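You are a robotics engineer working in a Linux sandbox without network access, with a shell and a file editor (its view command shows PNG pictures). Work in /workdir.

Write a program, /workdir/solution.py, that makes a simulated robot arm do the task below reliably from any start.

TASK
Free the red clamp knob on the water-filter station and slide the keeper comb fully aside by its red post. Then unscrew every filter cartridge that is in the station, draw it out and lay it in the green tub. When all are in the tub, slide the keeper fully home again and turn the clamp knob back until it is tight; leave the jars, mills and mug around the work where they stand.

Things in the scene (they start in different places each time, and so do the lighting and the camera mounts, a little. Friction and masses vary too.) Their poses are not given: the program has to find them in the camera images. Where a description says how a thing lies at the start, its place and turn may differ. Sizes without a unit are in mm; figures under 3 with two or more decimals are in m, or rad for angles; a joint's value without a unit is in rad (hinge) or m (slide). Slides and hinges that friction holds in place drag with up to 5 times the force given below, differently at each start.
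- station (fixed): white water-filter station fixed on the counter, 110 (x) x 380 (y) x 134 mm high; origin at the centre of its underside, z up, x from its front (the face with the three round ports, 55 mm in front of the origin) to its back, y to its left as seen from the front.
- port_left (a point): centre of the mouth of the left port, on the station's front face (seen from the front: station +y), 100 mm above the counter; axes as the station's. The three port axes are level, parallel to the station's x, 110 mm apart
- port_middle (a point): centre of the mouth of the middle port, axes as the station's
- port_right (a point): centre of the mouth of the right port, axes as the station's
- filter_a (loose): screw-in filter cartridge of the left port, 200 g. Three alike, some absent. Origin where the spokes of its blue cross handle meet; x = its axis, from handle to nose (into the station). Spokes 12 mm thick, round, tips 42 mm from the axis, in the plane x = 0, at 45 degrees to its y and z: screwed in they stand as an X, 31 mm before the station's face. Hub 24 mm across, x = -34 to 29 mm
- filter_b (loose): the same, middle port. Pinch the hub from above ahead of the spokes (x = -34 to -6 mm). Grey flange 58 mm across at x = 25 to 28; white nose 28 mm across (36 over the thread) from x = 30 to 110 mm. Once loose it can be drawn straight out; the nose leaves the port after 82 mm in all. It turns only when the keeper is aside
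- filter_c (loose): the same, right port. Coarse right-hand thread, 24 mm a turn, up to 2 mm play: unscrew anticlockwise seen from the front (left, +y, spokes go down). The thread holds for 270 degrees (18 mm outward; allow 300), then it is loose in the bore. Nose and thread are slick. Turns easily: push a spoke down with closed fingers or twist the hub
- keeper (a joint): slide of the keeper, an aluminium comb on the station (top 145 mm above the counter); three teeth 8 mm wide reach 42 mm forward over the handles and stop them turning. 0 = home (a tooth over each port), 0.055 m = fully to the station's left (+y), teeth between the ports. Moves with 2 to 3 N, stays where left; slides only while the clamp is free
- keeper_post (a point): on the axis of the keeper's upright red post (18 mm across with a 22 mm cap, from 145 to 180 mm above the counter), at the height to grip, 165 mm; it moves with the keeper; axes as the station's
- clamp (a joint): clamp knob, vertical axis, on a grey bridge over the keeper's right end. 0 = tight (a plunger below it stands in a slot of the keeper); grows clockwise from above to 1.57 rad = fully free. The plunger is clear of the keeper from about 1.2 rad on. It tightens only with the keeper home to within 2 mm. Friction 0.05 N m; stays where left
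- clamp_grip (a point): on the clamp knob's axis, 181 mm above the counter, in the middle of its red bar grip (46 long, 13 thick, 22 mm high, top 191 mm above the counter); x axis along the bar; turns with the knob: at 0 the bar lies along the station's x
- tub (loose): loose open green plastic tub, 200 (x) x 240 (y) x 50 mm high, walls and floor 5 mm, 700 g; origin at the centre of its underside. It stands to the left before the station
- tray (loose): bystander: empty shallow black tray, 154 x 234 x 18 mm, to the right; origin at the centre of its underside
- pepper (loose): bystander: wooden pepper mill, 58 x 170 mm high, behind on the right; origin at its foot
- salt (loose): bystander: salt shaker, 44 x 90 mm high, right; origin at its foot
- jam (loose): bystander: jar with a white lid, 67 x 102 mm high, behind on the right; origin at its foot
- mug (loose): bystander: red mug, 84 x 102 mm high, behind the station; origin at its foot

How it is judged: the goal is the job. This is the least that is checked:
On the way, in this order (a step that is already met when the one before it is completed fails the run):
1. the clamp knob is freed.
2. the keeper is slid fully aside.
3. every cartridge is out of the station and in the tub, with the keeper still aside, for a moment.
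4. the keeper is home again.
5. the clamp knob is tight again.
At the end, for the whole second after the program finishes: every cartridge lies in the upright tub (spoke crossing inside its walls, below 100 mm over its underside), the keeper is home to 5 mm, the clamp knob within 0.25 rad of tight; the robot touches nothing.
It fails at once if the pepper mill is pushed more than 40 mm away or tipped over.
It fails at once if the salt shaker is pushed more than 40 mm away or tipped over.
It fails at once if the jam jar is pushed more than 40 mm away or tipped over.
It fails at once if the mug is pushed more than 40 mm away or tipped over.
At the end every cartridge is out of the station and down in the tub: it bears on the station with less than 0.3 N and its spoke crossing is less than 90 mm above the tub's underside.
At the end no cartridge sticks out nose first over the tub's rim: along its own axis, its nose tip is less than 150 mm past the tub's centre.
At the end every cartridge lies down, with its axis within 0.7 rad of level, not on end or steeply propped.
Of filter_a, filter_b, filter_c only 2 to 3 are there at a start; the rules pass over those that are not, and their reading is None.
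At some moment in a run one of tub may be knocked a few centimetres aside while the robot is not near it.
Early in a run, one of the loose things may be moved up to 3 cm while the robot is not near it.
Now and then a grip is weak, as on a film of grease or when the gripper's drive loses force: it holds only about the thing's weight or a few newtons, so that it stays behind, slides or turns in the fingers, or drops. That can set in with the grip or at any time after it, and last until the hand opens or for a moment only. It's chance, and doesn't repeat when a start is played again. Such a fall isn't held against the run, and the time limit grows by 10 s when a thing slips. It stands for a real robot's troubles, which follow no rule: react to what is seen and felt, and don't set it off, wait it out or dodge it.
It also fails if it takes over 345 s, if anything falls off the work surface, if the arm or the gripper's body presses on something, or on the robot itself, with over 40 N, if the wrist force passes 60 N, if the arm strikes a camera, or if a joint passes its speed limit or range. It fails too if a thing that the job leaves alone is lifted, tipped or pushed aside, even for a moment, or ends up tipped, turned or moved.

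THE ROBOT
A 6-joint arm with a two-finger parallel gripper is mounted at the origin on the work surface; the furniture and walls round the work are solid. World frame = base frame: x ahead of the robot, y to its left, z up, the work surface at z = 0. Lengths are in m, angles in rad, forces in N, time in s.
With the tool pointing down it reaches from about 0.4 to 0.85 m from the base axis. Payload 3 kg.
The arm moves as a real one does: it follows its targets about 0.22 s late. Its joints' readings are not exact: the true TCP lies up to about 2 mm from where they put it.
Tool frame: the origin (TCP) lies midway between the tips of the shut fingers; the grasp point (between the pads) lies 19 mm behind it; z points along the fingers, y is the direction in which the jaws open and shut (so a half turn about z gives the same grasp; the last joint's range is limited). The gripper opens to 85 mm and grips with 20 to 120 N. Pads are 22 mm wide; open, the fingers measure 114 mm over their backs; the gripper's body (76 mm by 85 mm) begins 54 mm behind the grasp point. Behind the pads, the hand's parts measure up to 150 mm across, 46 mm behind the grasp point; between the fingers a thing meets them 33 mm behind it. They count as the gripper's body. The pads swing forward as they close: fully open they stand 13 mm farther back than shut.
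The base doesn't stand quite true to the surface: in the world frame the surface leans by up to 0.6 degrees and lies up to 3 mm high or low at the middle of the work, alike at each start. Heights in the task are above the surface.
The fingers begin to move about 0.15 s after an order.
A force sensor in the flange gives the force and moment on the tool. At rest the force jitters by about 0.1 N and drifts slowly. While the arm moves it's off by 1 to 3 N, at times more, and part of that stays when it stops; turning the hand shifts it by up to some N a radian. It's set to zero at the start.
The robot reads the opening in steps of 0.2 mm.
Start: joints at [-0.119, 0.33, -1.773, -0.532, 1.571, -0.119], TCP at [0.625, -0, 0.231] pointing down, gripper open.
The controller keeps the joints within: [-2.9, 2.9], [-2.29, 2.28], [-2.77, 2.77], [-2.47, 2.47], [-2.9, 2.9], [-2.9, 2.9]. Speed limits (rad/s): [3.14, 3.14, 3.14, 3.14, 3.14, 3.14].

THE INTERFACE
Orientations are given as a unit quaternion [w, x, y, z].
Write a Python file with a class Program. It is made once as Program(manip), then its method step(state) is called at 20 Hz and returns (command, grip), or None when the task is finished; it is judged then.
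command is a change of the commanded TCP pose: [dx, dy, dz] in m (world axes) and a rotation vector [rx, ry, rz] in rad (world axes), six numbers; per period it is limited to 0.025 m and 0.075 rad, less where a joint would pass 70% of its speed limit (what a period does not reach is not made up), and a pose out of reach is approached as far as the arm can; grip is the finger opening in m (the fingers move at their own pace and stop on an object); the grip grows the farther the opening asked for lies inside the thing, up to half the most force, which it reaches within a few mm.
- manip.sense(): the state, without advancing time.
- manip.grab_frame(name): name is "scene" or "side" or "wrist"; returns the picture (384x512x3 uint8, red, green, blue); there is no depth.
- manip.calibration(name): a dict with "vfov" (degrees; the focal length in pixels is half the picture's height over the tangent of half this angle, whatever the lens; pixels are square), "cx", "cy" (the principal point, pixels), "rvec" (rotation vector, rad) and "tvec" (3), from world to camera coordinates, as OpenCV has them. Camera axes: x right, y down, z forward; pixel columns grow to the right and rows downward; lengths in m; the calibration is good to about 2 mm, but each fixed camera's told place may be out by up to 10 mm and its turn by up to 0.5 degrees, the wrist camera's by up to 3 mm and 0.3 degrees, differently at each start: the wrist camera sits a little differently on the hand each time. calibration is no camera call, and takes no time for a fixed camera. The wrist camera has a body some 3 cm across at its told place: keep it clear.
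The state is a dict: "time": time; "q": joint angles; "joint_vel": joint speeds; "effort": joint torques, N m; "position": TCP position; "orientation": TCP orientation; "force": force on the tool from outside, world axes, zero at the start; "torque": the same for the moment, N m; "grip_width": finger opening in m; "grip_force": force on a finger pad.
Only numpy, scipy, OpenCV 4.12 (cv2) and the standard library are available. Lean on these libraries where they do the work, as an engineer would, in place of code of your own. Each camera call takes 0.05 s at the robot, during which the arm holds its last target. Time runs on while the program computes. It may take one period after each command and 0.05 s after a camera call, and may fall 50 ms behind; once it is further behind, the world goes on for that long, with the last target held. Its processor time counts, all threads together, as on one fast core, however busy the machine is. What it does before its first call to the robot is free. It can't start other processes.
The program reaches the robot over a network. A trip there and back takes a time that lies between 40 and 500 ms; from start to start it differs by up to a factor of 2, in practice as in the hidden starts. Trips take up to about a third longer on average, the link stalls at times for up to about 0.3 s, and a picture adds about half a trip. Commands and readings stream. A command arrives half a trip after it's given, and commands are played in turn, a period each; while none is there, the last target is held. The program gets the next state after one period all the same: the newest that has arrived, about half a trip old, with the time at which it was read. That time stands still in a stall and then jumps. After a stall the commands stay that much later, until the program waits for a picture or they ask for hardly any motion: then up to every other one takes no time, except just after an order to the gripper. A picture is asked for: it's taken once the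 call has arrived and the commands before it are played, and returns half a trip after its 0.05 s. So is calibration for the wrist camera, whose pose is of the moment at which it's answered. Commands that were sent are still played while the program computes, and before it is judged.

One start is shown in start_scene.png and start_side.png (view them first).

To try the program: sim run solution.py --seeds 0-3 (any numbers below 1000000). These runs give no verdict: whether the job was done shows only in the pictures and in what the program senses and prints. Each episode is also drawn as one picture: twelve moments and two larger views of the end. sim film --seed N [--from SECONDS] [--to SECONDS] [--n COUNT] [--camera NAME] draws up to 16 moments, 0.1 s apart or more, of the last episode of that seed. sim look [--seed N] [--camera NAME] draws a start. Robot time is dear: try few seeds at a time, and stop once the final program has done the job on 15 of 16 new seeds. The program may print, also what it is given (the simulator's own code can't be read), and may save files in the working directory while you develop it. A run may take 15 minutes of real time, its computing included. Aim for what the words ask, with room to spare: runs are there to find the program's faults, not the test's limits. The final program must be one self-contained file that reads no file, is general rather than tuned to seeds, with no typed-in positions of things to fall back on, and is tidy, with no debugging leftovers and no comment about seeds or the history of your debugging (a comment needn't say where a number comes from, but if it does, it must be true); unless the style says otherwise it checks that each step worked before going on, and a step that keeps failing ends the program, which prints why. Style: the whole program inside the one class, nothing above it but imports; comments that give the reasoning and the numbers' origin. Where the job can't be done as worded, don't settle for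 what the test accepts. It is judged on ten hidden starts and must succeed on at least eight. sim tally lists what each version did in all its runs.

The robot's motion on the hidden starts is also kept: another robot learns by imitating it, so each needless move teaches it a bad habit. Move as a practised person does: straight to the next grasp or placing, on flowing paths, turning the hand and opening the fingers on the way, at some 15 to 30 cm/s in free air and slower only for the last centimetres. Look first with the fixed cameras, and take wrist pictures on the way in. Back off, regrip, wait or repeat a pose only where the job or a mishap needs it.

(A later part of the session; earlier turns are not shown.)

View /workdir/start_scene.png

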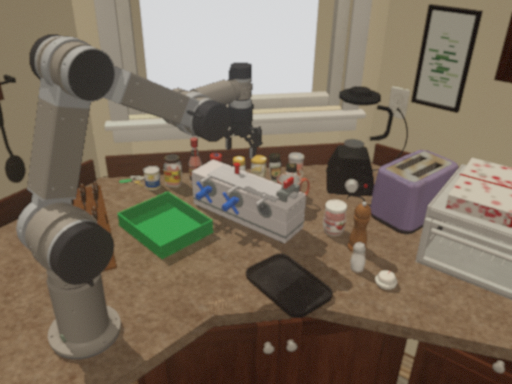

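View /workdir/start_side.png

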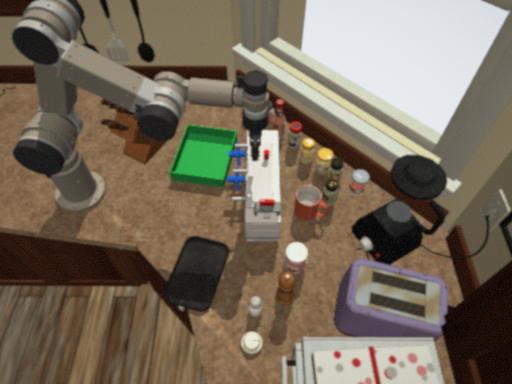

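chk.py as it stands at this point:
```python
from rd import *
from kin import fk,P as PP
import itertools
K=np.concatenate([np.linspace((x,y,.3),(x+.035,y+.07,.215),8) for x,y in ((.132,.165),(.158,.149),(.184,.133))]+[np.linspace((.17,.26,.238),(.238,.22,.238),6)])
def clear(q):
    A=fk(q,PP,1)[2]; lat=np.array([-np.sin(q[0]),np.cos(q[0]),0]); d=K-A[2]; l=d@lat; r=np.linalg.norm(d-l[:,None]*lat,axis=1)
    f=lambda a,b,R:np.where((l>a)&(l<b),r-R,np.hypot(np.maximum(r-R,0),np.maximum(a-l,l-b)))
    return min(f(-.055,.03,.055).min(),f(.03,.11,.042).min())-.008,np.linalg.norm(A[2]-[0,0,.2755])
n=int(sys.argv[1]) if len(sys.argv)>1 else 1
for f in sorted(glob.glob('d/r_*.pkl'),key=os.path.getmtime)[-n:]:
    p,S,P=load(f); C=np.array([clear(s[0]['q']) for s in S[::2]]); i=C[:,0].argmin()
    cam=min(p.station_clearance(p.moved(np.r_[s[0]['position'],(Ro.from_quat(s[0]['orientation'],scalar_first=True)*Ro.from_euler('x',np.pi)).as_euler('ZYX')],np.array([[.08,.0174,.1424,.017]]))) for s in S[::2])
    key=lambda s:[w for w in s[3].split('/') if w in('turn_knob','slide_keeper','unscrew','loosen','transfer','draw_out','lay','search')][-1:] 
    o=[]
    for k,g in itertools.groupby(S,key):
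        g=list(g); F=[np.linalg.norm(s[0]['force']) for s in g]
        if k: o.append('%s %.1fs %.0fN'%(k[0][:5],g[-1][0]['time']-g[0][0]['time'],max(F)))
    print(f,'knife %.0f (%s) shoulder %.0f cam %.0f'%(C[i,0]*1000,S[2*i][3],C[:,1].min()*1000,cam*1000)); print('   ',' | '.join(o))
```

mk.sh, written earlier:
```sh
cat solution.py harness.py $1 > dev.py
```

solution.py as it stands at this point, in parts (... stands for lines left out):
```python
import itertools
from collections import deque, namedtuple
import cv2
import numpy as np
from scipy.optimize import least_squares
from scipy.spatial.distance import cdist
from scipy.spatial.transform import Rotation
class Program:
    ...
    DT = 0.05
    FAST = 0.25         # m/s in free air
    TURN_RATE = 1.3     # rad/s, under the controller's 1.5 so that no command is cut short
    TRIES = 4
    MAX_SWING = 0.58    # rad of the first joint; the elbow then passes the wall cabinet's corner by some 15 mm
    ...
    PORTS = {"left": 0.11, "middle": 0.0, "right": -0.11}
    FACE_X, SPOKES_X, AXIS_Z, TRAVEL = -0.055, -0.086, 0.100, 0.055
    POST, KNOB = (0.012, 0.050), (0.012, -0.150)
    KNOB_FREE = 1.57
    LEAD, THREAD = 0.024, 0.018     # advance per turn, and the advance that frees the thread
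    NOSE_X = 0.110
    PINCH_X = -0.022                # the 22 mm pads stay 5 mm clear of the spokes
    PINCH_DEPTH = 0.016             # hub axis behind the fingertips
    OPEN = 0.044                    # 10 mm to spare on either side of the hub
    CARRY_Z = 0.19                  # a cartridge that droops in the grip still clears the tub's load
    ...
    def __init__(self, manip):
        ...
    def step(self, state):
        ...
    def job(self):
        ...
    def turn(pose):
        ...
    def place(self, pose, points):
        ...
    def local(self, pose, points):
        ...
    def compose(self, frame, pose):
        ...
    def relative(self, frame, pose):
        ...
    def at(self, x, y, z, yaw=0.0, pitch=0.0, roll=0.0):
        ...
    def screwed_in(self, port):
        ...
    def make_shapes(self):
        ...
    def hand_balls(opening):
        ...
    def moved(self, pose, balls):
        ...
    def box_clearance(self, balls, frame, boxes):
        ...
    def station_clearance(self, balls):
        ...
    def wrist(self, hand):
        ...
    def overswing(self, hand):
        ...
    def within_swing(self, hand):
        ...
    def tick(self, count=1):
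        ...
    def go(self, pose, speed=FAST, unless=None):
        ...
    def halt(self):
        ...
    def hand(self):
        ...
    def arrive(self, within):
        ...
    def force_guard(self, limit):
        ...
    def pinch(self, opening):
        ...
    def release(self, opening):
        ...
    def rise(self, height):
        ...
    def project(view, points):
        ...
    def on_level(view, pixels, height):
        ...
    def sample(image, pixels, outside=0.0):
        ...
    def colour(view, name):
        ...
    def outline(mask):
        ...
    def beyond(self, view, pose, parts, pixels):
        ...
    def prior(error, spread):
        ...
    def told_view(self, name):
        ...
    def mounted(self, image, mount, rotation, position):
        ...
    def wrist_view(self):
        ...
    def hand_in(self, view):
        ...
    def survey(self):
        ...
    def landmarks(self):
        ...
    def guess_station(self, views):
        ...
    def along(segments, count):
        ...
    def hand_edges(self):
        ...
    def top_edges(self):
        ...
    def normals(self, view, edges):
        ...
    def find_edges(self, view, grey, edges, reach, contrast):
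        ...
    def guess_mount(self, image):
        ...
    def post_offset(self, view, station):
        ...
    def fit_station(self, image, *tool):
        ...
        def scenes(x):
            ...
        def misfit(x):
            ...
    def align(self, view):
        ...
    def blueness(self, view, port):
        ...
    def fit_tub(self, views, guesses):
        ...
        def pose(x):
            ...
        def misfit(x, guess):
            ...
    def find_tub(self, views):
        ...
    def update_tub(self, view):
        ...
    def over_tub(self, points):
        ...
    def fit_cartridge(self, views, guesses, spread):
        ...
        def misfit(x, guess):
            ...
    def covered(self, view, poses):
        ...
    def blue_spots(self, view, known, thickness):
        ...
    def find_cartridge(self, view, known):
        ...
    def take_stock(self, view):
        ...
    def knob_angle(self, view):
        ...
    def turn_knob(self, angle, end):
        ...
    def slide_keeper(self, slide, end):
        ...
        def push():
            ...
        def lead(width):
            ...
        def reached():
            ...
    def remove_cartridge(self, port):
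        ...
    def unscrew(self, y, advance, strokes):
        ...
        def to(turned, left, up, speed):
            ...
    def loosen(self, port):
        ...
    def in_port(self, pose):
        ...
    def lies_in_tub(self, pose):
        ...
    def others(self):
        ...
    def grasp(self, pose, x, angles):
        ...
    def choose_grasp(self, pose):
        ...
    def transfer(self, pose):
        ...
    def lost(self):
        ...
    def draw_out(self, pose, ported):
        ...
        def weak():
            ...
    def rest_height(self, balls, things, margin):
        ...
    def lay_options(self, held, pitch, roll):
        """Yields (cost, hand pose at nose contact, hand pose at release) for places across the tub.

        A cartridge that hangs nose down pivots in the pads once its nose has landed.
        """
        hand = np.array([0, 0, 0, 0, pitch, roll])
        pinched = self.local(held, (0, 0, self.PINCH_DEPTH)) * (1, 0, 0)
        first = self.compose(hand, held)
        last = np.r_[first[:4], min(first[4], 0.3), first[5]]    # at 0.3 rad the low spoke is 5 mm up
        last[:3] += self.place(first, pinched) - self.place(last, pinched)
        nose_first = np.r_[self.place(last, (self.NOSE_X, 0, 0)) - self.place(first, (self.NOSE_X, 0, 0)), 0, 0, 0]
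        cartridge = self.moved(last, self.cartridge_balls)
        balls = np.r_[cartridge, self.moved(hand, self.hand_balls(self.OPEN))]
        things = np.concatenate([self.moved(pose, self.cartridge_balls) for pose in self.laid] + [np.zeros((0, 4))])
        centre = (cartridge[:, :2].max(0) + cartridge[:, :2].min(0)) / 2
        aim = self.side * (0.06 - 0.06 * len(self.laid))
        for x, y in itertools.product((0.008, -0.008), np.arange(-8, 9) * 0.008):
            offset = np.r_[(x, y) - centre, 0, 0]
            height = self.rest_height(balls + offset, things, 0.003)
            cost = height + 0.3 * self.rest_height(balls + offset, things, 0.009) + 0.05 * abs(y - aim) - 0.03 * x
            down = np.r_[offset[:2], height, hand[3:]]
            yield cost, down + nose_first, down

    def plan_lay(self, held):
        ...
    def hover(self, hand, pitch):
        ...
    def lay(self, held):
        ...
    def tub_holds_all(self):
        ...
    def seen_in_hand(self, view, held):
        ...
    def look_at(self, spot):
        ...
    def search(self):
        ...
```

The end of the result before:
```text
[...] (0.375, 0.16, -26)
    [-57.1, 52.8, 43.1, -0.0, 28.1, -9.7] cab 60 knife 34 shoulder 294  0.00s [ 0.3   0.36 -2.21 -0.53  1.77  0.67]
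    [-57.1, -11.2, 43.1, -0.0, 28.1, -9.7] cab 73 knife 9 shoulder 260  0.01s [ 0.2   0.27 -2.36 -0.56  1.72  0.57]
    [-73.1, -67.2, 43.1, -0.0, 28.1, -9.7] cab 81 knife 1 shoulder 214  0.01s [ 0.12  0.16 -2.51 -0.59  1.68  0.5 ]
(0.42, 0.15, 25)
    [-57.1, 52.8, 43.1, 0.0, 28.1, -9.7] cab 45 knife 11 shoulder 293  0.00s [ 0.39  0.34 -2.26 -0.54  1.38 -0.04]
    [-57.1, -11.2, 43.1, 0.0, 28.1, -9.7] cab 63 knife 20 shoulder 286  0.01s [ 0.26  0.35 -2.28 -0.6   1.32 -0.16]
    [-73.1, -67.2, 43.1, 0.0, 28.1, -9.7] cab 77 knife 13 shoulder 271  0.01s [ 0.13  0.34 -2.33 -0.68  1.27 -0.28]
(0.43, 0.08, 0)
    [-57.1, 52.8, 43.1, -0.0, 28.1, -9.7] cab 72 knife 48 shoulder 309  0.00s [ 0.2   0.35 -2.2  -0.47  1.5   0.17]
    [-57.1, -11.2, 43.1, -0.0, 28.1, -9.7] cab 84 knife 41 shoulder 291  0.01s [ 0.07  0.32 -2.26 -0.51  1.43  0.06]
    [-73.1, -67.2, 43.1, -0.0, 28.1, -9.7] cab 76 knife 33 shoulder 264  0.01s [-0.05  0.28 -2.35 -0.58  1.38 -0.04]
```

```bash
cd /workdir && sed -i 's/np.arange(-8, 9) \* 0.008):/np.arange(-16, 17) * 0.004):/' solution.py && python3 e2.py | awk '/^\(/{print;next}{print $1,$2,$3,$6,$7,$8,$9,$10,$11,$12}' | paste - - - - | cut -c1-220; sh mk.sh; sim run dev.py --seeds 3-4; python3 chk.py 2
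```

```text
(0.414, 0.39, 12)	[-57.1, -56.8, 43.1, 9.7] cab 36 knife 59 shoulder 362	[-57.1, 3.2, 43.1, 9.7] cab 20 knife 50 shoulder 382	[-72.2, 69.0, 44.7, 28.6] cab 14 knife 2 shoulder 341
(0.422, 0.382, 29)	[-57.1, -56.8, 43.1, 9.7] cab 30 knife 87 shoulder 400	[-57.1, 3.2, 43.1, 9.7] cab 17 knife 73 shoulder 407	[-72.2, 69.0, 44.7, 28.6] cab 19 knife 43 shoulder 375
(0.39, 0.42, 0)	[-57.1, -56.8, 43.1, 9.7] cab 29 knife 25 shoulder 326	[-72.7, 6.4, 43.9, 20.1] cab 18 knife -6 shoulder 313	[-56.2, 33.0, 77.5, 28.6] cab 15 knife -5 shoulder 314
(0.46, 0.4, -17)	[-57.1, -56.8, 43.1, 9.7] cab 38 knife 16 shoulder 334	[-57.1, 3.2, 43.1, 9.7] cab 22 knife 28 shoulder 378	[-57.1, 63.2, 43.1, 9.7] cab 14 knife 47 shoulder 425
(0.38, 0.42, 25)	[-57.1, -56.8, 43.1, 9.7] cab 23 knife 61 shoulder 379	[-72.7, 6.4, 43.9, 20.1] cab 16 knife 36 shoulder 359	[-56.2, 33.0, 77.5, 28.6] cab 17 knife 55 shoulder 369
(0.42, 0.3, -35)	[-56.6, 56.8, 42.9, -9.7] cab 31 knife 65 shoulder 385	[-56.6, -3.2, 42.9, -9.7] cab 39 knife 47 shoulder 336	[-56.6, -63.2, 42.9, -9.7] cab 49 knife 10 shoulder 290
(0.42, 0.3, 30)	[-57.1, -56.8, 43.1, 9.7] cab 53 knife 78 shoulder 361	[-57.1, 3.2, 43.1, 9.7] cab 41 knife 70 shoulder 362	[-57.1, 63.2, 43.1, 9.7] cab 24 knife 59 shoulder 365
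(0.41, 0.27, 0)	[-57.1, 56.8, 43.1, -9.7] cab 20 knife 66 shoulder 365	[-57.1, -3.2, 43.1, -9.7] cab 37 knife 61 shoulder 338	[-57.1, -63.2, 43.1, -9.7] cab 54 knife 41 shoulder 315
(0.39, 0.24, -30)	[-57.1, 56.8, 43.1, -9.7] cab 42 knife 56 shoulder 336	[-57.1, -3.2, 43.1, -9.7] cab 52 knife 24 shoulder 294	[-57.1, -63.2, 43.1, -9.7] cab 64 knife 2 shoulder 257
(0.375, 0.16, -26)	[-57.1, 56.8, 43.1, -9.7] cab 59 knife 35 shoulder 297	[-57.1, -3.2, 43.1, -9.7] cab 71 knife 11 shoulder 264	[-57.1, -63.2, 43.1, -9.7] cab 82 knife 1 shoulder 228
(0.42, 0.15, 25)	[-57.1, 56.8, 43.1, -9.7] cab 44 knife 11 shoulder 293	[-57.1, -3.2, 43.1, -9.7] cab 61 knife 20 shoulder 287	[-57.1, -63.2, 43.1, -9.7] cab 75 knife 26 shoulder 287
(0.43, 0.08, 0)	[-57.1, 56.8, 43.1, -9.7] cab 71 knife 49 shoulder 310	[-57.1, -3.2, 43.1, -9.7] cab 83 knife 41 shoulder 293	[-57.1, -63.2, 43.1, -9.7] cab 80 knife 45 shoulder 280
seed 3: ran (78.95 s, 1.18 s of it while the program computed)
  peaks (forces smoothed over 0.04 s; joint_speed as a share of its limit): {'wrist_N': 24.93, 'joint_speed': 0.42}
  printed:
    /workdir/d/r_653_-6.pkl [653, -6, 1, 0, 0, 0] [400, 159, 1, -26, 0, 0] ['left', 'middle', 'right']
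    20.2 left out [-21.1   3.2  -5.2] spin 1
       held [22, -1, 20, -2, -11, 1] [21, -1, 18, -1, -10, 1]  tub [403, 158, 1, -25, 0, 0]
       stock 28.0 [[-33, 80, 32, 3, 5, 44]] strays []
    39.3 middle out [-22.    2.6  -5.3] spin 0
       held [22, -1, 20, -2, -11, 0] [21, -1, 19, -1, -11, 0]  tub [376, 155, 1, -28, 0, 0]
       stock 47.4 [[-34, 19, 33, 5, 5, 45], [-31, 85, 33, -1, 5, 45]] strays []
    59.0 right out [-22.1   3.   -5.2] spin -1
       held [22, -1, 20, -1, -11, -1] [21, -1, 19, -1, -10, 0]  tub [376, 156, 1, -28, 0, 0]
       stock 67.5 [[-29, 85, 33, -1, 5, 45], [-33, -43, 34, 8, 5, 45], [-32, 22, 36, 4, 5, 45]] strays []
    Done: 3 cartridges in the tub, keeper home, clamp tight.
seed 4: ran (60.63 s, 0.82 s of it while the program computed)
  peaks (forces smoothed over 0.04 s; joint_speed as a share of its limit): {'wrist_N': 29.14, 'joint_speed': 0.41}
  printed:
    /workdir/d/r_678_12.pkl [678, 12, 1, -7, 0, 0] [414, 390, 0, 12, 0, 0] ['middle', 'right']
    20.0 middle out [-20.9   3.5  -5.1] spin -0
       held [22, -1, 20, -1, -11, 0] [21, -1, 19, -1, -10, 0]  tub [435, 379, 0, 12, 0, 0]
       stock 28.2 [[-28, -66, 31, -13, 5, 45]] strays []
    40.1 right out [-22.    2.5  -5.3] spin -0
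       held [22, 0, 20, -1, -11, 0] [21, -1, 19, 0, -10, 0]  tub [435, 379, 0, 13, 0, 0]
       stock 49.2 [[-28, -67, 33, -13, 5, 46], [-28, 5, 34, -8, 5, 45]] strays []
    Done: 2 cartridges in the tub, keeper home, clamp tight.
seed 3 drawn, picture: /workdir/pics/film_24_3.png
seed 4 drawn, picture: /workdir/pics/film_24_4.png
2 run
d/r_678_12.pkl knife 71 (transfer/lay/go) shoulder 276 cam 23
    turn_ 5.3s 23N | slide 4.0s 17N | unscr 9.5s 12N | loose 0.8s 2N | trans 2.1s 4N | draw_ 1.3s 15N | lay 4.7s 4N | unscr 10.8s 4N | loose 1.0s 3N | trans 2.1s 3N | draw_ 1.3s 14N | lay 5.5s 4N | slide 4.7s 22N | turn_ 5.2s 31N
d/r_653_-6.pkl knife 9 (transfer/lay/go) shoulder 226 cam 24
    turn_ 5.3s 24N | slide 4.1s 14N | unscr 9.3s 16N | loose 1.0s 2N | trans 2.2s 3N | draw_ 1.3s 13N | lay 4.2s 5N | unscr 10.3s 10N | loose 0.9s 3N | trans 2.1s 3N | draw_ 1.3s 13N | lay 4.5s 5N | unscr 10.7s 5N | loose 0.8s 2N | trans 2.1s 3N | draw_ 1.3s 16N | lay 4.9s 5N | slide 4.5s 22N | turn_ 5.3s 22N
```

View /workdir/pics/film_24_3.png

```bash
cd /workdir && python3 rd.py 52 61 2 d/r_678_12.pkl; python3 rd.py 7 10.5 2 d/r_678_12.pkl
```

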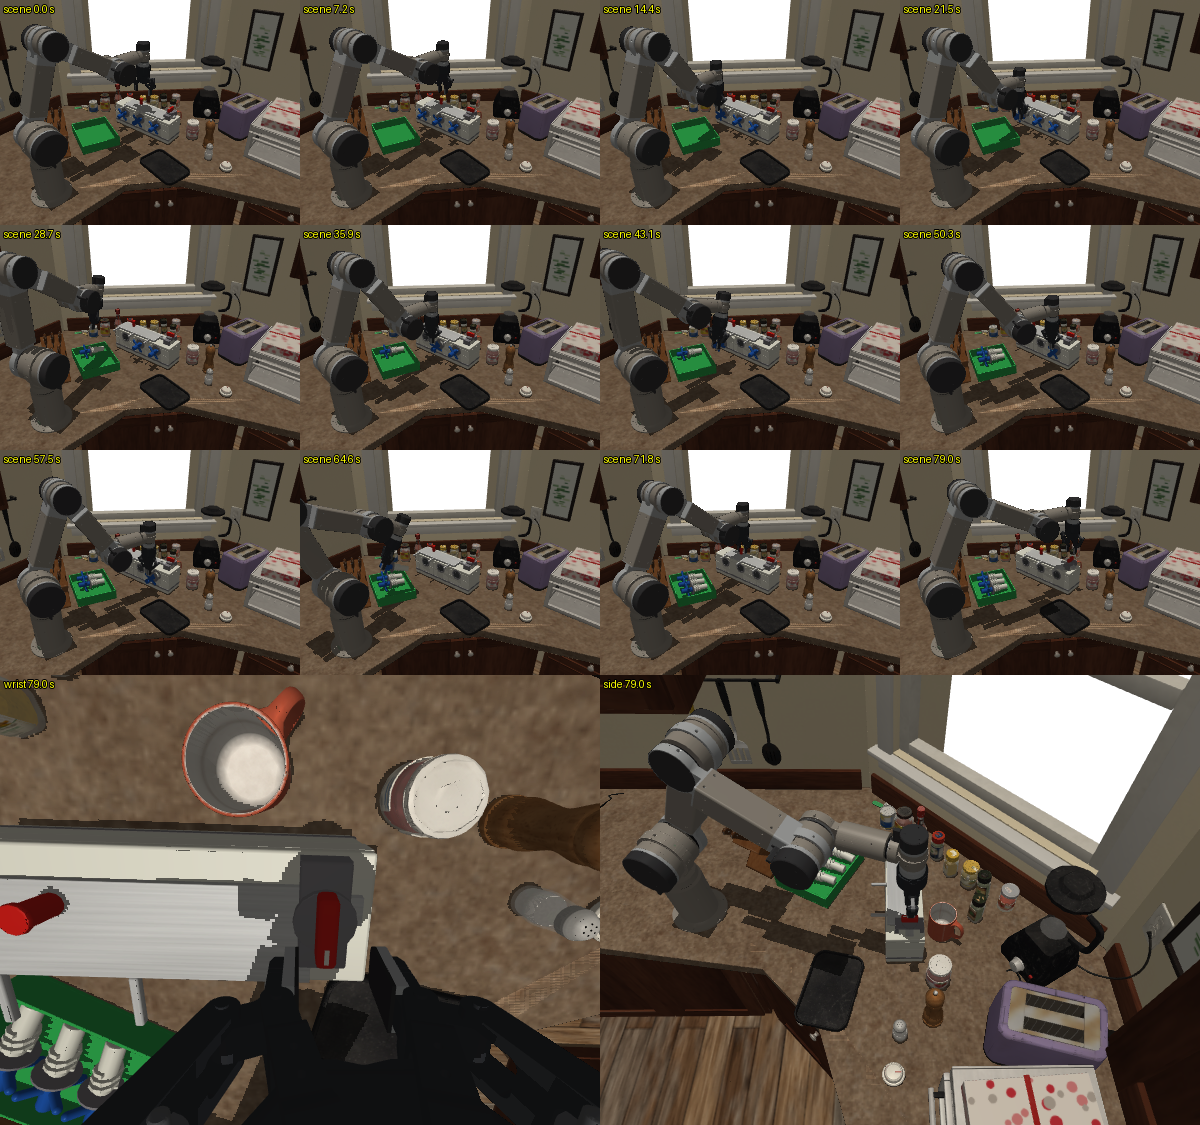

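```text
 52.05 p [ 12.7 105.1 163.6] c [ 12.  97. 159.] F [0.7 0.8 0.3] T [ 0.  0. -0.] w 36.0/36 gf 0 slide_keeper/go
 52.13 p [ 12.5 104.6 161.7] c [ 12.   89.4 159. ] F [0.3 0.9 0.2] T [ 0.03 -0.    0.  ] w 36.0/36 gf 0 slide_keeper/go
 52.24 p [ 12.4 102.2 160.3] c [ 12.   81.6 159. ] F [0.4 1.  0.1] T [ 0.04 -0.   -0.  ] w 36.0/36 gf 0 slide_keeper/go
 52.35 p [ 12.2  97.5 158.3] c [ 12.   73.8 159. ] F [-0.   6.7  5.9] T [ 1.2 -0.   0. ] w 36.0/36 gf 3 slide_keeper/go
 52.44 p [ 12.1  92.6 156.4] c [ 12.   65.9 159. ] F [0.8 8.5 7.1] T [ 1.53 -0.14 -0.02] w 36.0/36 gf 4 slide_keeper/go
 52.54 p [ 11.9  85.5 155.1] c [ 12.   58.1 159. ] F [0.4 8.3 7.4] T [ 1.52 -0.06 -0.01] w 36.0/36 gf 4 slide_keeper/go
 52.65 p [ 11.9  77.4 155. ] c [ 12.   50.4 159. ] F [0.1 8.1 7.9] T [1.51 0.06 0.  ] w 36.0/36 gf 4 slide_keeper/go
 52.74 p [ 11.9  70.4 155. ] c [ 12.   44.2 159. ] F [-0.6  8.9  7.2] T [1.52 0.12 0.01] w 36.0/36 gf 4 slide_keeper/go
 52.83 p [ 11.9  63.3 155. ] c [ 12.   40.8 159. ] F [-0.7  9.2  8. ] T [1.53 0.2  0.01] w 36.0/36 gf 4 slide_keeper
 52.92 p [ 11.9  56.5 154.9] c [ 12.   39.3 159. ] F [-0.8  8.7  7.3] T [1.51 0.25 0.02] w 36.0/36 gf 4 slide_keeper
 53.04 p [ 11.8  49.2 154.9] c [ 12.   38.8 159. ] F [-2.2  8.   8. ] T [1.47 0.31 0.03] w 36.0/36 gf 4 slide_keeper
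 53.15 p [ 11.8  44.7 154.9] c [ 12.   38.8 159. ] F [-1.7  8.7  7.7] T [1.49 0.3  0.02] w 36.0/36 gf 4 slide_keeper
 53.24 p [ 11.8  42.8 155. ] c [ 12.   38.9 159.1] F [-1.7 17.4  8. ] T [3.05 0.22 0.02] w 36.0/36 gf 8 slide_keeper/go
 53.35 p [ 11.7  42.8 155.1] c [ 12.   40.7 160. ] F [ 3.2 19.6  6. ] T [ 3.39 -0.46 -0.06] w 36.0/36 gf 9 slide_keeper/go
 53.44 p [ 11.6  42.7 155.1] c [ 12.   44.9 163.7] F [ 4.5 20.5  5.5] T [ 3.55 -0.7  -0.08] w 36.0/36 gf 10 slide_keeper/rise/go
 53.54 p [ 11.6  42.7 155.2] c [ 12.   48.1 173.9] F [ 4.4 20.3  2.9] T [ 3.48 -0.72 -0.07] w 36.0/36 gf 10 slide_keeper/rise/go
 53.65 p [ 11.6  42.7 155.6] c [ 12.   48.8 189.5] F [ 4.7 19.9 -9.4] T [ 3.11 -0.72 -0.08] w 36.0/36 gf 9 slide_keeper/rise/go
 53.74 p [ 10.3  42.6 156.4] c [ 12.   47.2 204.8] F [ 13.5  22.7 -15.6] T [ 3.45 -2.36 -0.26] w 36.0/34 gf 11 turn_knob/go
 53.84 p [  8.8  42.8 162. ] c [ 12.   39.2 213.3] F [ -0.5  13.  -13.6] T [2.09 0.03 0.01] w 36.0/34 gf 6 turn_knob/go
 53.94 p [  9.9  43.  175.4] c [ 12.   24.9 215. ] F [  1.6  16.9 -13.7] T [ 2.83 -0.05  0.  ] w 34.9/34 gf 8 turn_knob/go
 54.04 p [ 10.6  42.1 188.9] c [ 12.   9. 215.] F [ 0.4 -0.   0.3] T [ 0.04 -0.03 -0.01] w 34.1/34 gf 0 turn_knob/go
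 54.13 p [ 10.7  38.8 198.4] c [ 12.   -6.9 215. ] F [-0.6  0.4  0.8] T [ 0.06  0.   -0.  ] w 34.1/34 gf 0 turn_knob/go
 54.23 p [ 11.2  28.6 204.1] c [ 12.  -22.8 215. ] F [ 0.7  2.4 -0.7] T [ 0.06 -0.   -0.01] w 34.1/34 gf 0 turn_knob/go
 54.35 p [ 13.9  12.8 210.2] c [ 12.  -38.7 215. ] F [0.4 2.7 0.8] T [ 0.06 -0.05 -0.02] w 34.1/34 gf 0 turn_knob/go
 54.44 p [ 14.2  -0.9 211.5] c [ 12.  -54.6 215. ] F [-0.3  1.8  1.6] T [ 0.07  0.   -0.02] w 34.1/34 gf 0 turn_knob/go
 54.55 p [ 13.7 -17.8 211.5] c [ 12.  -70.5 215. ] F [-0.4  2.4  0. ] T [ 0.08  0.01 -0.03] w 34.1/34 gf 0 turn_knob/go
 54.64 p [ 13.3 -32.2 211.2] c [ 12.  -86.4 215. ] F [-1.2  3.4  0. ] T [ 0.09  0.01 -0.04] w 34.1/34 gf 0 turn_knob/go
 54.75 p [ 12.9 -49.4 210.9] c [  12.  -102.3  215. ] F [-1.3  4.2  0.8] T [ 0.1   0.02 -0.03] w 34.1/34 gf 0 turn_knob/go
 54.83 p [ 12.7 -62.6 210.7] c [  12.  -118.2  215. ] F [-2.1  2.9  0.4] T [ 0.1   0.01 -0.05] w 34.1/34 gf 0 turn_knob/go
 54.94 p [ 12.5 -79.8 210.5] c [  12.  -133.8  214.9] F [-1.1  3.2  0.4] T [ 0.12  0.01 -0.03] w 34.1/34 gf 0 turn_knob/go
 55.05 p [ 12.5 -97.  210.4] c [  12.  -145.4  213.9] F [-0.2  5.1 -1.3] T [ 0.13  0.01 -0.04] w 34.1/34 gf 0 turn_knob/go
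 55.15 p [  12.3 -112.7  210.4] c [  12.  -149.7  210.9] F [ 1.2  4.4 -1.1] T [ 0.13 -0.02 -0.05] w 34.1/34 gf 0 turn_knob/go
 55.25 p [  11.8 -127.3  210.4] c [  12.  -150.   206.4] F [ 0.5  4.3 -0.9] T [ 0.13 -0.03 -0.05] w 34.1/34 gf 0 turn_knob/go
 55.34 p [  11.4 -137.7  210.5] c [  12.  -150.   199.4] F [-0.5  4.3 -0.1] T [ 0.12  0.   -0.04] w 34.1/34 gf 0 turn_knob/go
 55.45 p [  12.6 -145.   212. ] c [  12. -150.  190.] F [0.1 4.7 0.4] T [ 0.13 -0.02 -0.05] w 34.1/34 gf 0 turn_knob/go
 55.54 p [  12.6 -147.7  208.5] c [  12. -150.  181.] F [ 0.5  4.8 -0.5] T [ 0.15 -0.04 -0.04] w 34.1/34 gf 0 turn_knob/pinch/arrive
 55.64 p [  12.4 -149.1  201.8] c [  12. -150.  176.] F [1.6 4.9 0.6] T [ 0.13 -0.04 -0.05] w 34.1/34 gf 0 turn_knob/pinch/arrive
 55.74 p [  12.4 -149.6  193.5] c [  12. -150.  175.] F [1.2 5.2 0. ] T [ 0.16 -0.03 -0.04] w 34.1/34 gf 0 turn_knob/pinch/arrive
 55.84 p [  12.3 -149.9  185.7] c [  12. -150.  175.] F [0.8 4.7 0.1] T [ 0.16 -0.04 -0.05] w 34.1/34 gf 0 turn_knob/pinch/arrive
 55.95 p [  12.2 -150.   180.1] c [  12. -150.  175.] F [1.1 4.6 0.5] T [ 0.15 -0.03 -0.04] w 34.1/11 gf 0 turn_knob/pinch
 56.05 p [  12.2 -150.   177.6] c [  12. -150.  175.] F [1.  5.4 0.1] T [ 0.16 -0.03 -0.05] w 34.1/11 gf 0 turn_knob/pinch
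 56.14 p [  12.3 -150.   176.5] c [  12. -150.  175.] F [1.3 4.9 0.4] T [ 0.16 -0.03 -0.05] w 34.1/11 gf 0 turn_knob/pinch
 56.24 p [  12.3 -150.1  176. ] c [  12. -150.  175.] F [ 1.4  5.2 -0. ] T [ 0.15 -0.03 -0.05] w 25.6/11 gf 0 turn_knob/pinch
 56.30 p [  12.3 -150.1  175.9] c [  12. -150.  175.] F [ 1.   5.1 -0. ] T [ 0.16 -0.02 -0.05] w 17.0/11 gf 0 turn_knob/pinch
 56.30 p [  12.3 -150.1  175.9] c [  12. -150.  175.] F [ 1.   5.1 -0. ] T [ 0.16 -0.02 -0.05] w 17.0/11 gf 0 turn_knob/go
 56.55 p [  12.3 -150.1  175.9] c [  12. -150.  175.] F [-7.8  6.   9.1] T [ 0.37  1.87 -0.07] w 11.8/11 gf 49 turn_knob/go
 56.64 p [  12.3 -150.1  175.9] c [  12. -150.  175.] F [-7.9  6.1  9.1] T [ 0.37  1.87 -0.07] w 11.8/11 gf 49 turn_knob/go
 56.74 p [  12.3 -150.1  175.9] c [  12. -150.  175.] F [-8.2  6.   8.9] T [ 0.38  1.86 -0.07] w 11.8/11 gf 49 turn_knob/go
 56.84 p [  12.3 -150.1  175.9] c [  12. -150.  175.] F [-7.8  5.9  9. ] T [ 0.38  1.86 -0.08] w 11.8/11 gf 49 turn_knob/go
 56.94 p [  12.3 -150.1  175.9] c [  12. -150.  175.] F [-7.6  6.2  8.6] T [ 0.39  1.72 -0.1 ] w 11.8/11 gf 49 turn_knob/go
 57.05 p [  12.3 -150.1  175.9] c [  12. -150.  175.] F [-6.8  4.8  8.2] T [ 0.39  1.41 -0.1 ] w 11.8/11 gf 49 turn_knob/go
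 57.12 p [  12.3 -150.1  175.9] c [  12. -150.  175.] F [-5.4  5.2  8.2] T [ 0.39  1.15 -0.1 ] w 11.8/11 gf 49 turn_knob/go
 57.25 p [  12.4 -150.1  175.9] c [  12. -150.  175.] F [-2.4  6.3  7.8] T [ 0.46  0.6  -0.1 ] w 11.8/11 gf 48 turn_knob/go
 57.34 p [  12.4 -150.   175.9] c [  12. -150.  175.] F [-0.7  5.2  6.3] T [ 0.45  0.2  -0.11] w 11.8/11 gf 48 turn_knob/go
 57.45 p [  12.4 -150.   175.9] c [  12. -150.  175.] F [1.2 4.5 5. ] T [ 0.39 -0.24 -0.13] w 11.8/11 gf 48 turn_knob/go
 57.54 p [  12.4 -150.   176. ] c [  12. -150.  175.] F [-0.8  4.9  1. ] T [ 0.36  0.21 -0.1 ] w 11.8/11 gf 48 turn_knob/go
 57.63 p [  12.4 -150.   176. ] c [  12. -150.  175.] F [ 0.2  3.6 -0.1] T [ 0.39 -0.1  -0.11] w 11.8/11 gf 48 turn_knob/go
 57.75 p [  12.5 -149.9  176. ] c [  12. -150.  175.] F [3.1 3.7 0.1] T [ 0.32 -0.44 -0.1 ] w 11.8/11 gf 48 turn_knob/arrive
 57.84 p [  12.5 -149.9  176. ] c [  12. -150.  175.] F [ 4.5  3.  -1.6] T [ 0.31 -0.62 -0.1 ] w 11.8/11 gf 48 turn_knob/arrive
 57.94 p [  12.5 -149.8  176. ] c [  12. -150.  175.] F [ 5.4  1.4 -0.8] T [ 0.26 -0.76 -0.1 ] w 11.8/11 gf 48 turn_knob/arrive
 58.04 p [  12.5 -149.8  176. ] c [  12. -150.  175.] F [ 5.1  3.8 -0.1] T [ 0.46 -0.84 -0.09] w 11.8/11 gf 48 turn_knob/arrive
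 58.11 p [  12.5 -149.8  176. ] c [  12. -150.  175.] F [ 5.2  3.1 -1.5] T [ 0.61 -0.84 -0.09] w 11.8/11 gf 48 turn_knob/arrive
 58.23 p [  12.5 -149.7  176. ] c [  12. -150.  175.] F [ 4.9  4.7 -0.7] T [ 0.82 -0.84 -0.07] w 11.8/11 gf 48 turn_knob/arrive
 58.33 p [  12.5 -149.7  176. ] c [  12. -150.  175.] F [ 5.9  4.7 -0.4] T [ 0.91 -0.81 -0.06] w 11.8/11 gf 48 turn_knob/arrive
 58.44 p [  12.5 -149.7  176. ] c [  12. -150.  175.] F [ 5.3  5.2 -1. ] T [ 0.98 -0.83 -0.28] w 11.8/36 gf 48 turn_knob/release
 58.54 p [  12.5 -149.7  176. ] c [  12.  -150.   175.2] F [ 5.5  5.8 -0.5] T [ 1.02 -0.86 -0.48] w 11.8/36 gf 48 turn_knob/go
 58.65 p [  12.4 -149.7  175.9] c [  12.  -150.   178.7] F [ 6.5  4.8 -4.6] T [ 0.76 -1.18 -0.16] w 13.1/36 gf 6 turn_knob/go
 58.75 p [  12.4 -149.9  175.8] c [  12.  -150.   188.1] F [0.6 1.  0.6] T [ 0.03 -0.   -0.01] w 27.7/36 gf 0 turn_knob/go
 58.84 p [  12.4 -149.9  175.8] c [  12.  -150.   200.7] F [0.3 0.9 0.9] T [ 0.03 -0.   -0.02] w 36.0/36 gf 0 turn_knob/go
 58.95 p [  11.2 -149.7  175. ] c [  12.  -150.   212.3] F [ 0.1  0.  -0.5] T [ 0.01 -0.04 -0.01] w 36.0/36 gf 0 
 59.05 p [   9.8 -149.4  180.6] c [  12.  -150.   218.7] F [ 0.9  1.1 -1.2] T [ 0.03 -0.01 -0.  ] w 36.0/36 gf 0 
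 59.14 p [  11.1 -149.7  192.6] c [  12. -150.  220.] F [ 0.2  0.2 -0. ] T [ 0.   -0.01  0.  ] w 36.0/36 gf 0 
 59.24 p [  11.8 -149.8  204.5] c [  12. -150.  220.] F [ 0.1 -0.3  0.8] T [ 0.01 -0.02 -0.  ] w 36.0/36 gf 0 
  7.04 p [ 13.   32.5 218.2] c [ 12.   50.  191.9] F [0.1 1.1 0.8] T [ 0.05  0.01 -0.01] w 36.0/36 gf 0 slide_keeper/go
  7.13 p [ 11.9  38.4 213.3] c [ 12.  50. 181.] F [ 0.2  0.5 -0.8] T [ 0.05  0.02 -0.01] w 36.0/36 gf 0 slide_keeper/go
  7.23 p [ 14.6  42.7 209.8] c [ 12.   50.  170.2] F [0.6 0.7 1.7] T [ 0.04 -0.05 -0.01] w 36.0/36 gf 0 slide_keeper/arrive
  7.33 p [ 14.8  45.8 200. ] c [ 12.   50.  162.2] F [1.  1.2 0.8] T [ 0.02 -0.01 -0.  ] w 36.0/36 gf 0 slide_keeper/arrive
  7.44 p [ 13.7  47.9 186.8] c [ 12.   50.  159.2] F [-0.6  0.5 -0.2] T [ 0.02  0.01 -0.01] w 36.0/36 gf 0 slide_keeper/arrive
  7.52 p [ 13.3  48.7 178.4] c [ 12.   50.1 159. ] F [-0.9  0.2  0. ] T [ 0.02  0.02 -0.  ] w 36.0/36 gf 0 slide_keeper/go
  7.63 p [ 12.7  49.5 168.4] c [ 12.   52.2 159. ] F [-0.2  0.7 -0.3] T [0.01 0.   0.  ] w 36.0/36 gf 0 slide_keeper/go
  7.74 p [ 12.5  49.9 163.4] c [ 12.  58. 159.] F [ 0.5  0.5 -0.1] T [ 0.02 -0.01 -0.01] w 36.0/36 gf 0 slide_keeper/go
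  7.83 p [ 12.4  50.5 161.5] c [ 12.   65.6 159. ] F [ 0.8  0.5 -0.1] T [ 0.02 -0.02 -0.01] w 36.0/36 gf 0 slide_keeper/go
  7.94 p [ 12.   53.1 159.9] c [ 12.   73.4 159. ] F [0.1 1.  0.3] T [ 0.01 -0.01 -0.01] w 36.0/36 gf 0 slide_keeper/go
  8.03 p [ 10.7  57.3 158. ] c [ 12.   81.2 159. ] F [0.4 1.  0.4] T [ 0.02 -0.01 -0.  ] w 36.0/36 gf 0 slide_keeper/go
  8.14 p [ 10.7  62.5 157.5] c [ 12.   89.1 159. ] F [-1.4 -8.1  5.3] T [-1.46  0.31 -0.05] w 36.0/36 gf 4 slide_keeper/go
  8.23 p [ 10.9  69.  157.6] c [ 12.   96.9 159. ] F [-5.7 -7.5  4.2] T [-1.43  1.12 -0.13] w 36.0/36 gf 4 slide_keeper/go
  8.33 p [ 11.3  76.7 157.6] c [ 12.  104.6 159. ] F [-8.2 -6.2  1. ] T [-1.36  1.42 -0.16] w 36.0/36 gf 4 slide_keeper/go
  8.43 p [ 11.3  84.4 157.6] c [ 12.  110.8 159. ] F [-7.7 -7.3  2.3] T [-1.4   1.3  -0.16] w 36.0/36 gf 4 slide_keeper/go
  8.54 p [ 11.3  92.8 157.6] c [ 12.  114.1 159. ] F [-7.9 -7.3  2.4] T [-1.4   1.28 -0.14] w 36.0/36 gf 4 slide_keeper
  8.63 p [ 11.3  99.5 157.6] c [ 12.  115.4 159. ] F [-7.3 -8.2  2.1] T [-1.4   1.24 -0.14] w 36.0/36 gf 4 slide_keeper
  8.73 p [ 11.3 105.6 157.6] c [ 12.  115.9 159. ] F [-6.6 -7.2  2.1] T [-1.37  1.17 -0.13] w 36.0/36 gf 4 slide_keeper
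  8.84 p [ 11.3 110.  157.6] c [ 12.  115.9 159. ] F [-6.4 -7.4  2. ] T [-1.37  1.1  -0.13] w 36.0/36 gf 4 slide_keeper
  8.93 p [ 11.3 112.2 157.7] c [ 12.  115.9 159. ] F [-6.  -7.2  2.5] T [-1.36  1.09 -0.12] w 36.0/36 gf 4 slide_keeper
  9.04 p [ 11.4 113.  157.6] c [ 12.  115.3 159.3] F [ -8.4 -11.6   3.6] T [-2.09  1.42 -0.17] w 36.0/36 gf 6 slide_keeper/go
  9.12 p [ 11.4 113.1 157.6] c [ 12.  112.5 161.2] F [ -9.  -13.1   4.6] T [-2.34  1.63 -0.2 ] w 36.0/36 gf 6 slide_keeper/rise/go
  9.23 p [ 11.4 113.1 157.6] c [ 12.  108.7 167.9] F [ -9.1 -12.9   5. ] T [-2.39  1.66 -0.19] w 36.0/36 gf 7 slide_keeper/rise/go
  9.33 p [ 11.3 113.1 157.5] c [ 12.  107.1 181.3] F [ -6.6 -12.3   7.4] T [-2.33  1.22 -0.15] w 36.0/36 gf 6 slide_keeper/rise/go
  9.44 p [ 10.9 113.  157.4] c [ 11.7 106.6 197.7] F [ 3.4 -9.7  6.4] T [-1.9  -0.5   0.03] w 36.0/0 gf 5 loosen/loosen/unscrew/to/go
  9.53 p [  9.  112.7 160. ] c [  7.3 102.2 209. ] F [ 1.1 -3.9 -4.5] T [-0.7  -0.17  0.  ] w 36.0/0 gf 2 loosen/loosen/unscrew/to/go
  9.63 p [  8.7 112.5 170.9] c [ -4.6  90.1 210.5] F [ 0.8  0.2 -1.9] T [-0.18 -0.02  0.  ] w 36.0/0 gf 1 loosen/loosen/unscrew/to/go
  9.74 p [  8.5 110.3 187.3] c [-20.7  73.9 206.7] F [0.9 0.1 0.9] T [ 0.03 -0.04  0.01] w 26.5/0 gf 0 loosen/loosen/unscrew/to/go
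  9.83 p [  7.4 104.9 201.9] c [-37.   57.5 202.5] F [1.6 1.1 1.2] T [ 0.06 -0.08  0.  ] w 12.6/0 gf 0 loosen/loosen/unscrew/to/go
  9.94 p [ -3.7  92.8 206.3] c [-53.3  41.  198.4] F [1.1 0.7 0.2] T [ 0.05 -0.02 -0.01] w 0.2/0 gf 0 loosen/loosen/unscrew/to/go
 10.03 p [-15.8  80.2 205.7] c [-69.4  24.8 194. ] F [-0.3  0.4 -0.3] T [ 0.05 -0.02 -0.01] w 0.0/0 gf 0 loosen/loosen/unscrew/to/go
 10.13 p [-30.3  64.9 203.5] c [-81.3  12.6 187.9] F [0.4 1.1 0.4] T [ 0.03 -0.02 -0.01] w 0.0/0 gf 0 loosen/loosen/unscrew/to/go
 10.23 p [-45.6  48.9 200.1] c [-85.7   8.  178.2] F [0.1 2.4 0.1] T [ 0.02  0.   -0.01] w 0.0/0 gf 0 loosen/loosen/unscrew/to/go
 10.34 p [-61.5  32.7 195.3] c [-86.    7.3 166.7] F [ 0.  -0.3 -0.4] T [-0.01  0.02 -0.  ] w 0.0/0 gf 0 loosen/loosen/unscrew/to/go
 10.43 p [-71.8  22.2 189.5] c [-86.    7.1 156. ] F [-1.   0.9  0.4] T [-0.01  0.03 -0.01] w 0.0/0 gf 0 loosen/loosen/unscrew/to/go
```

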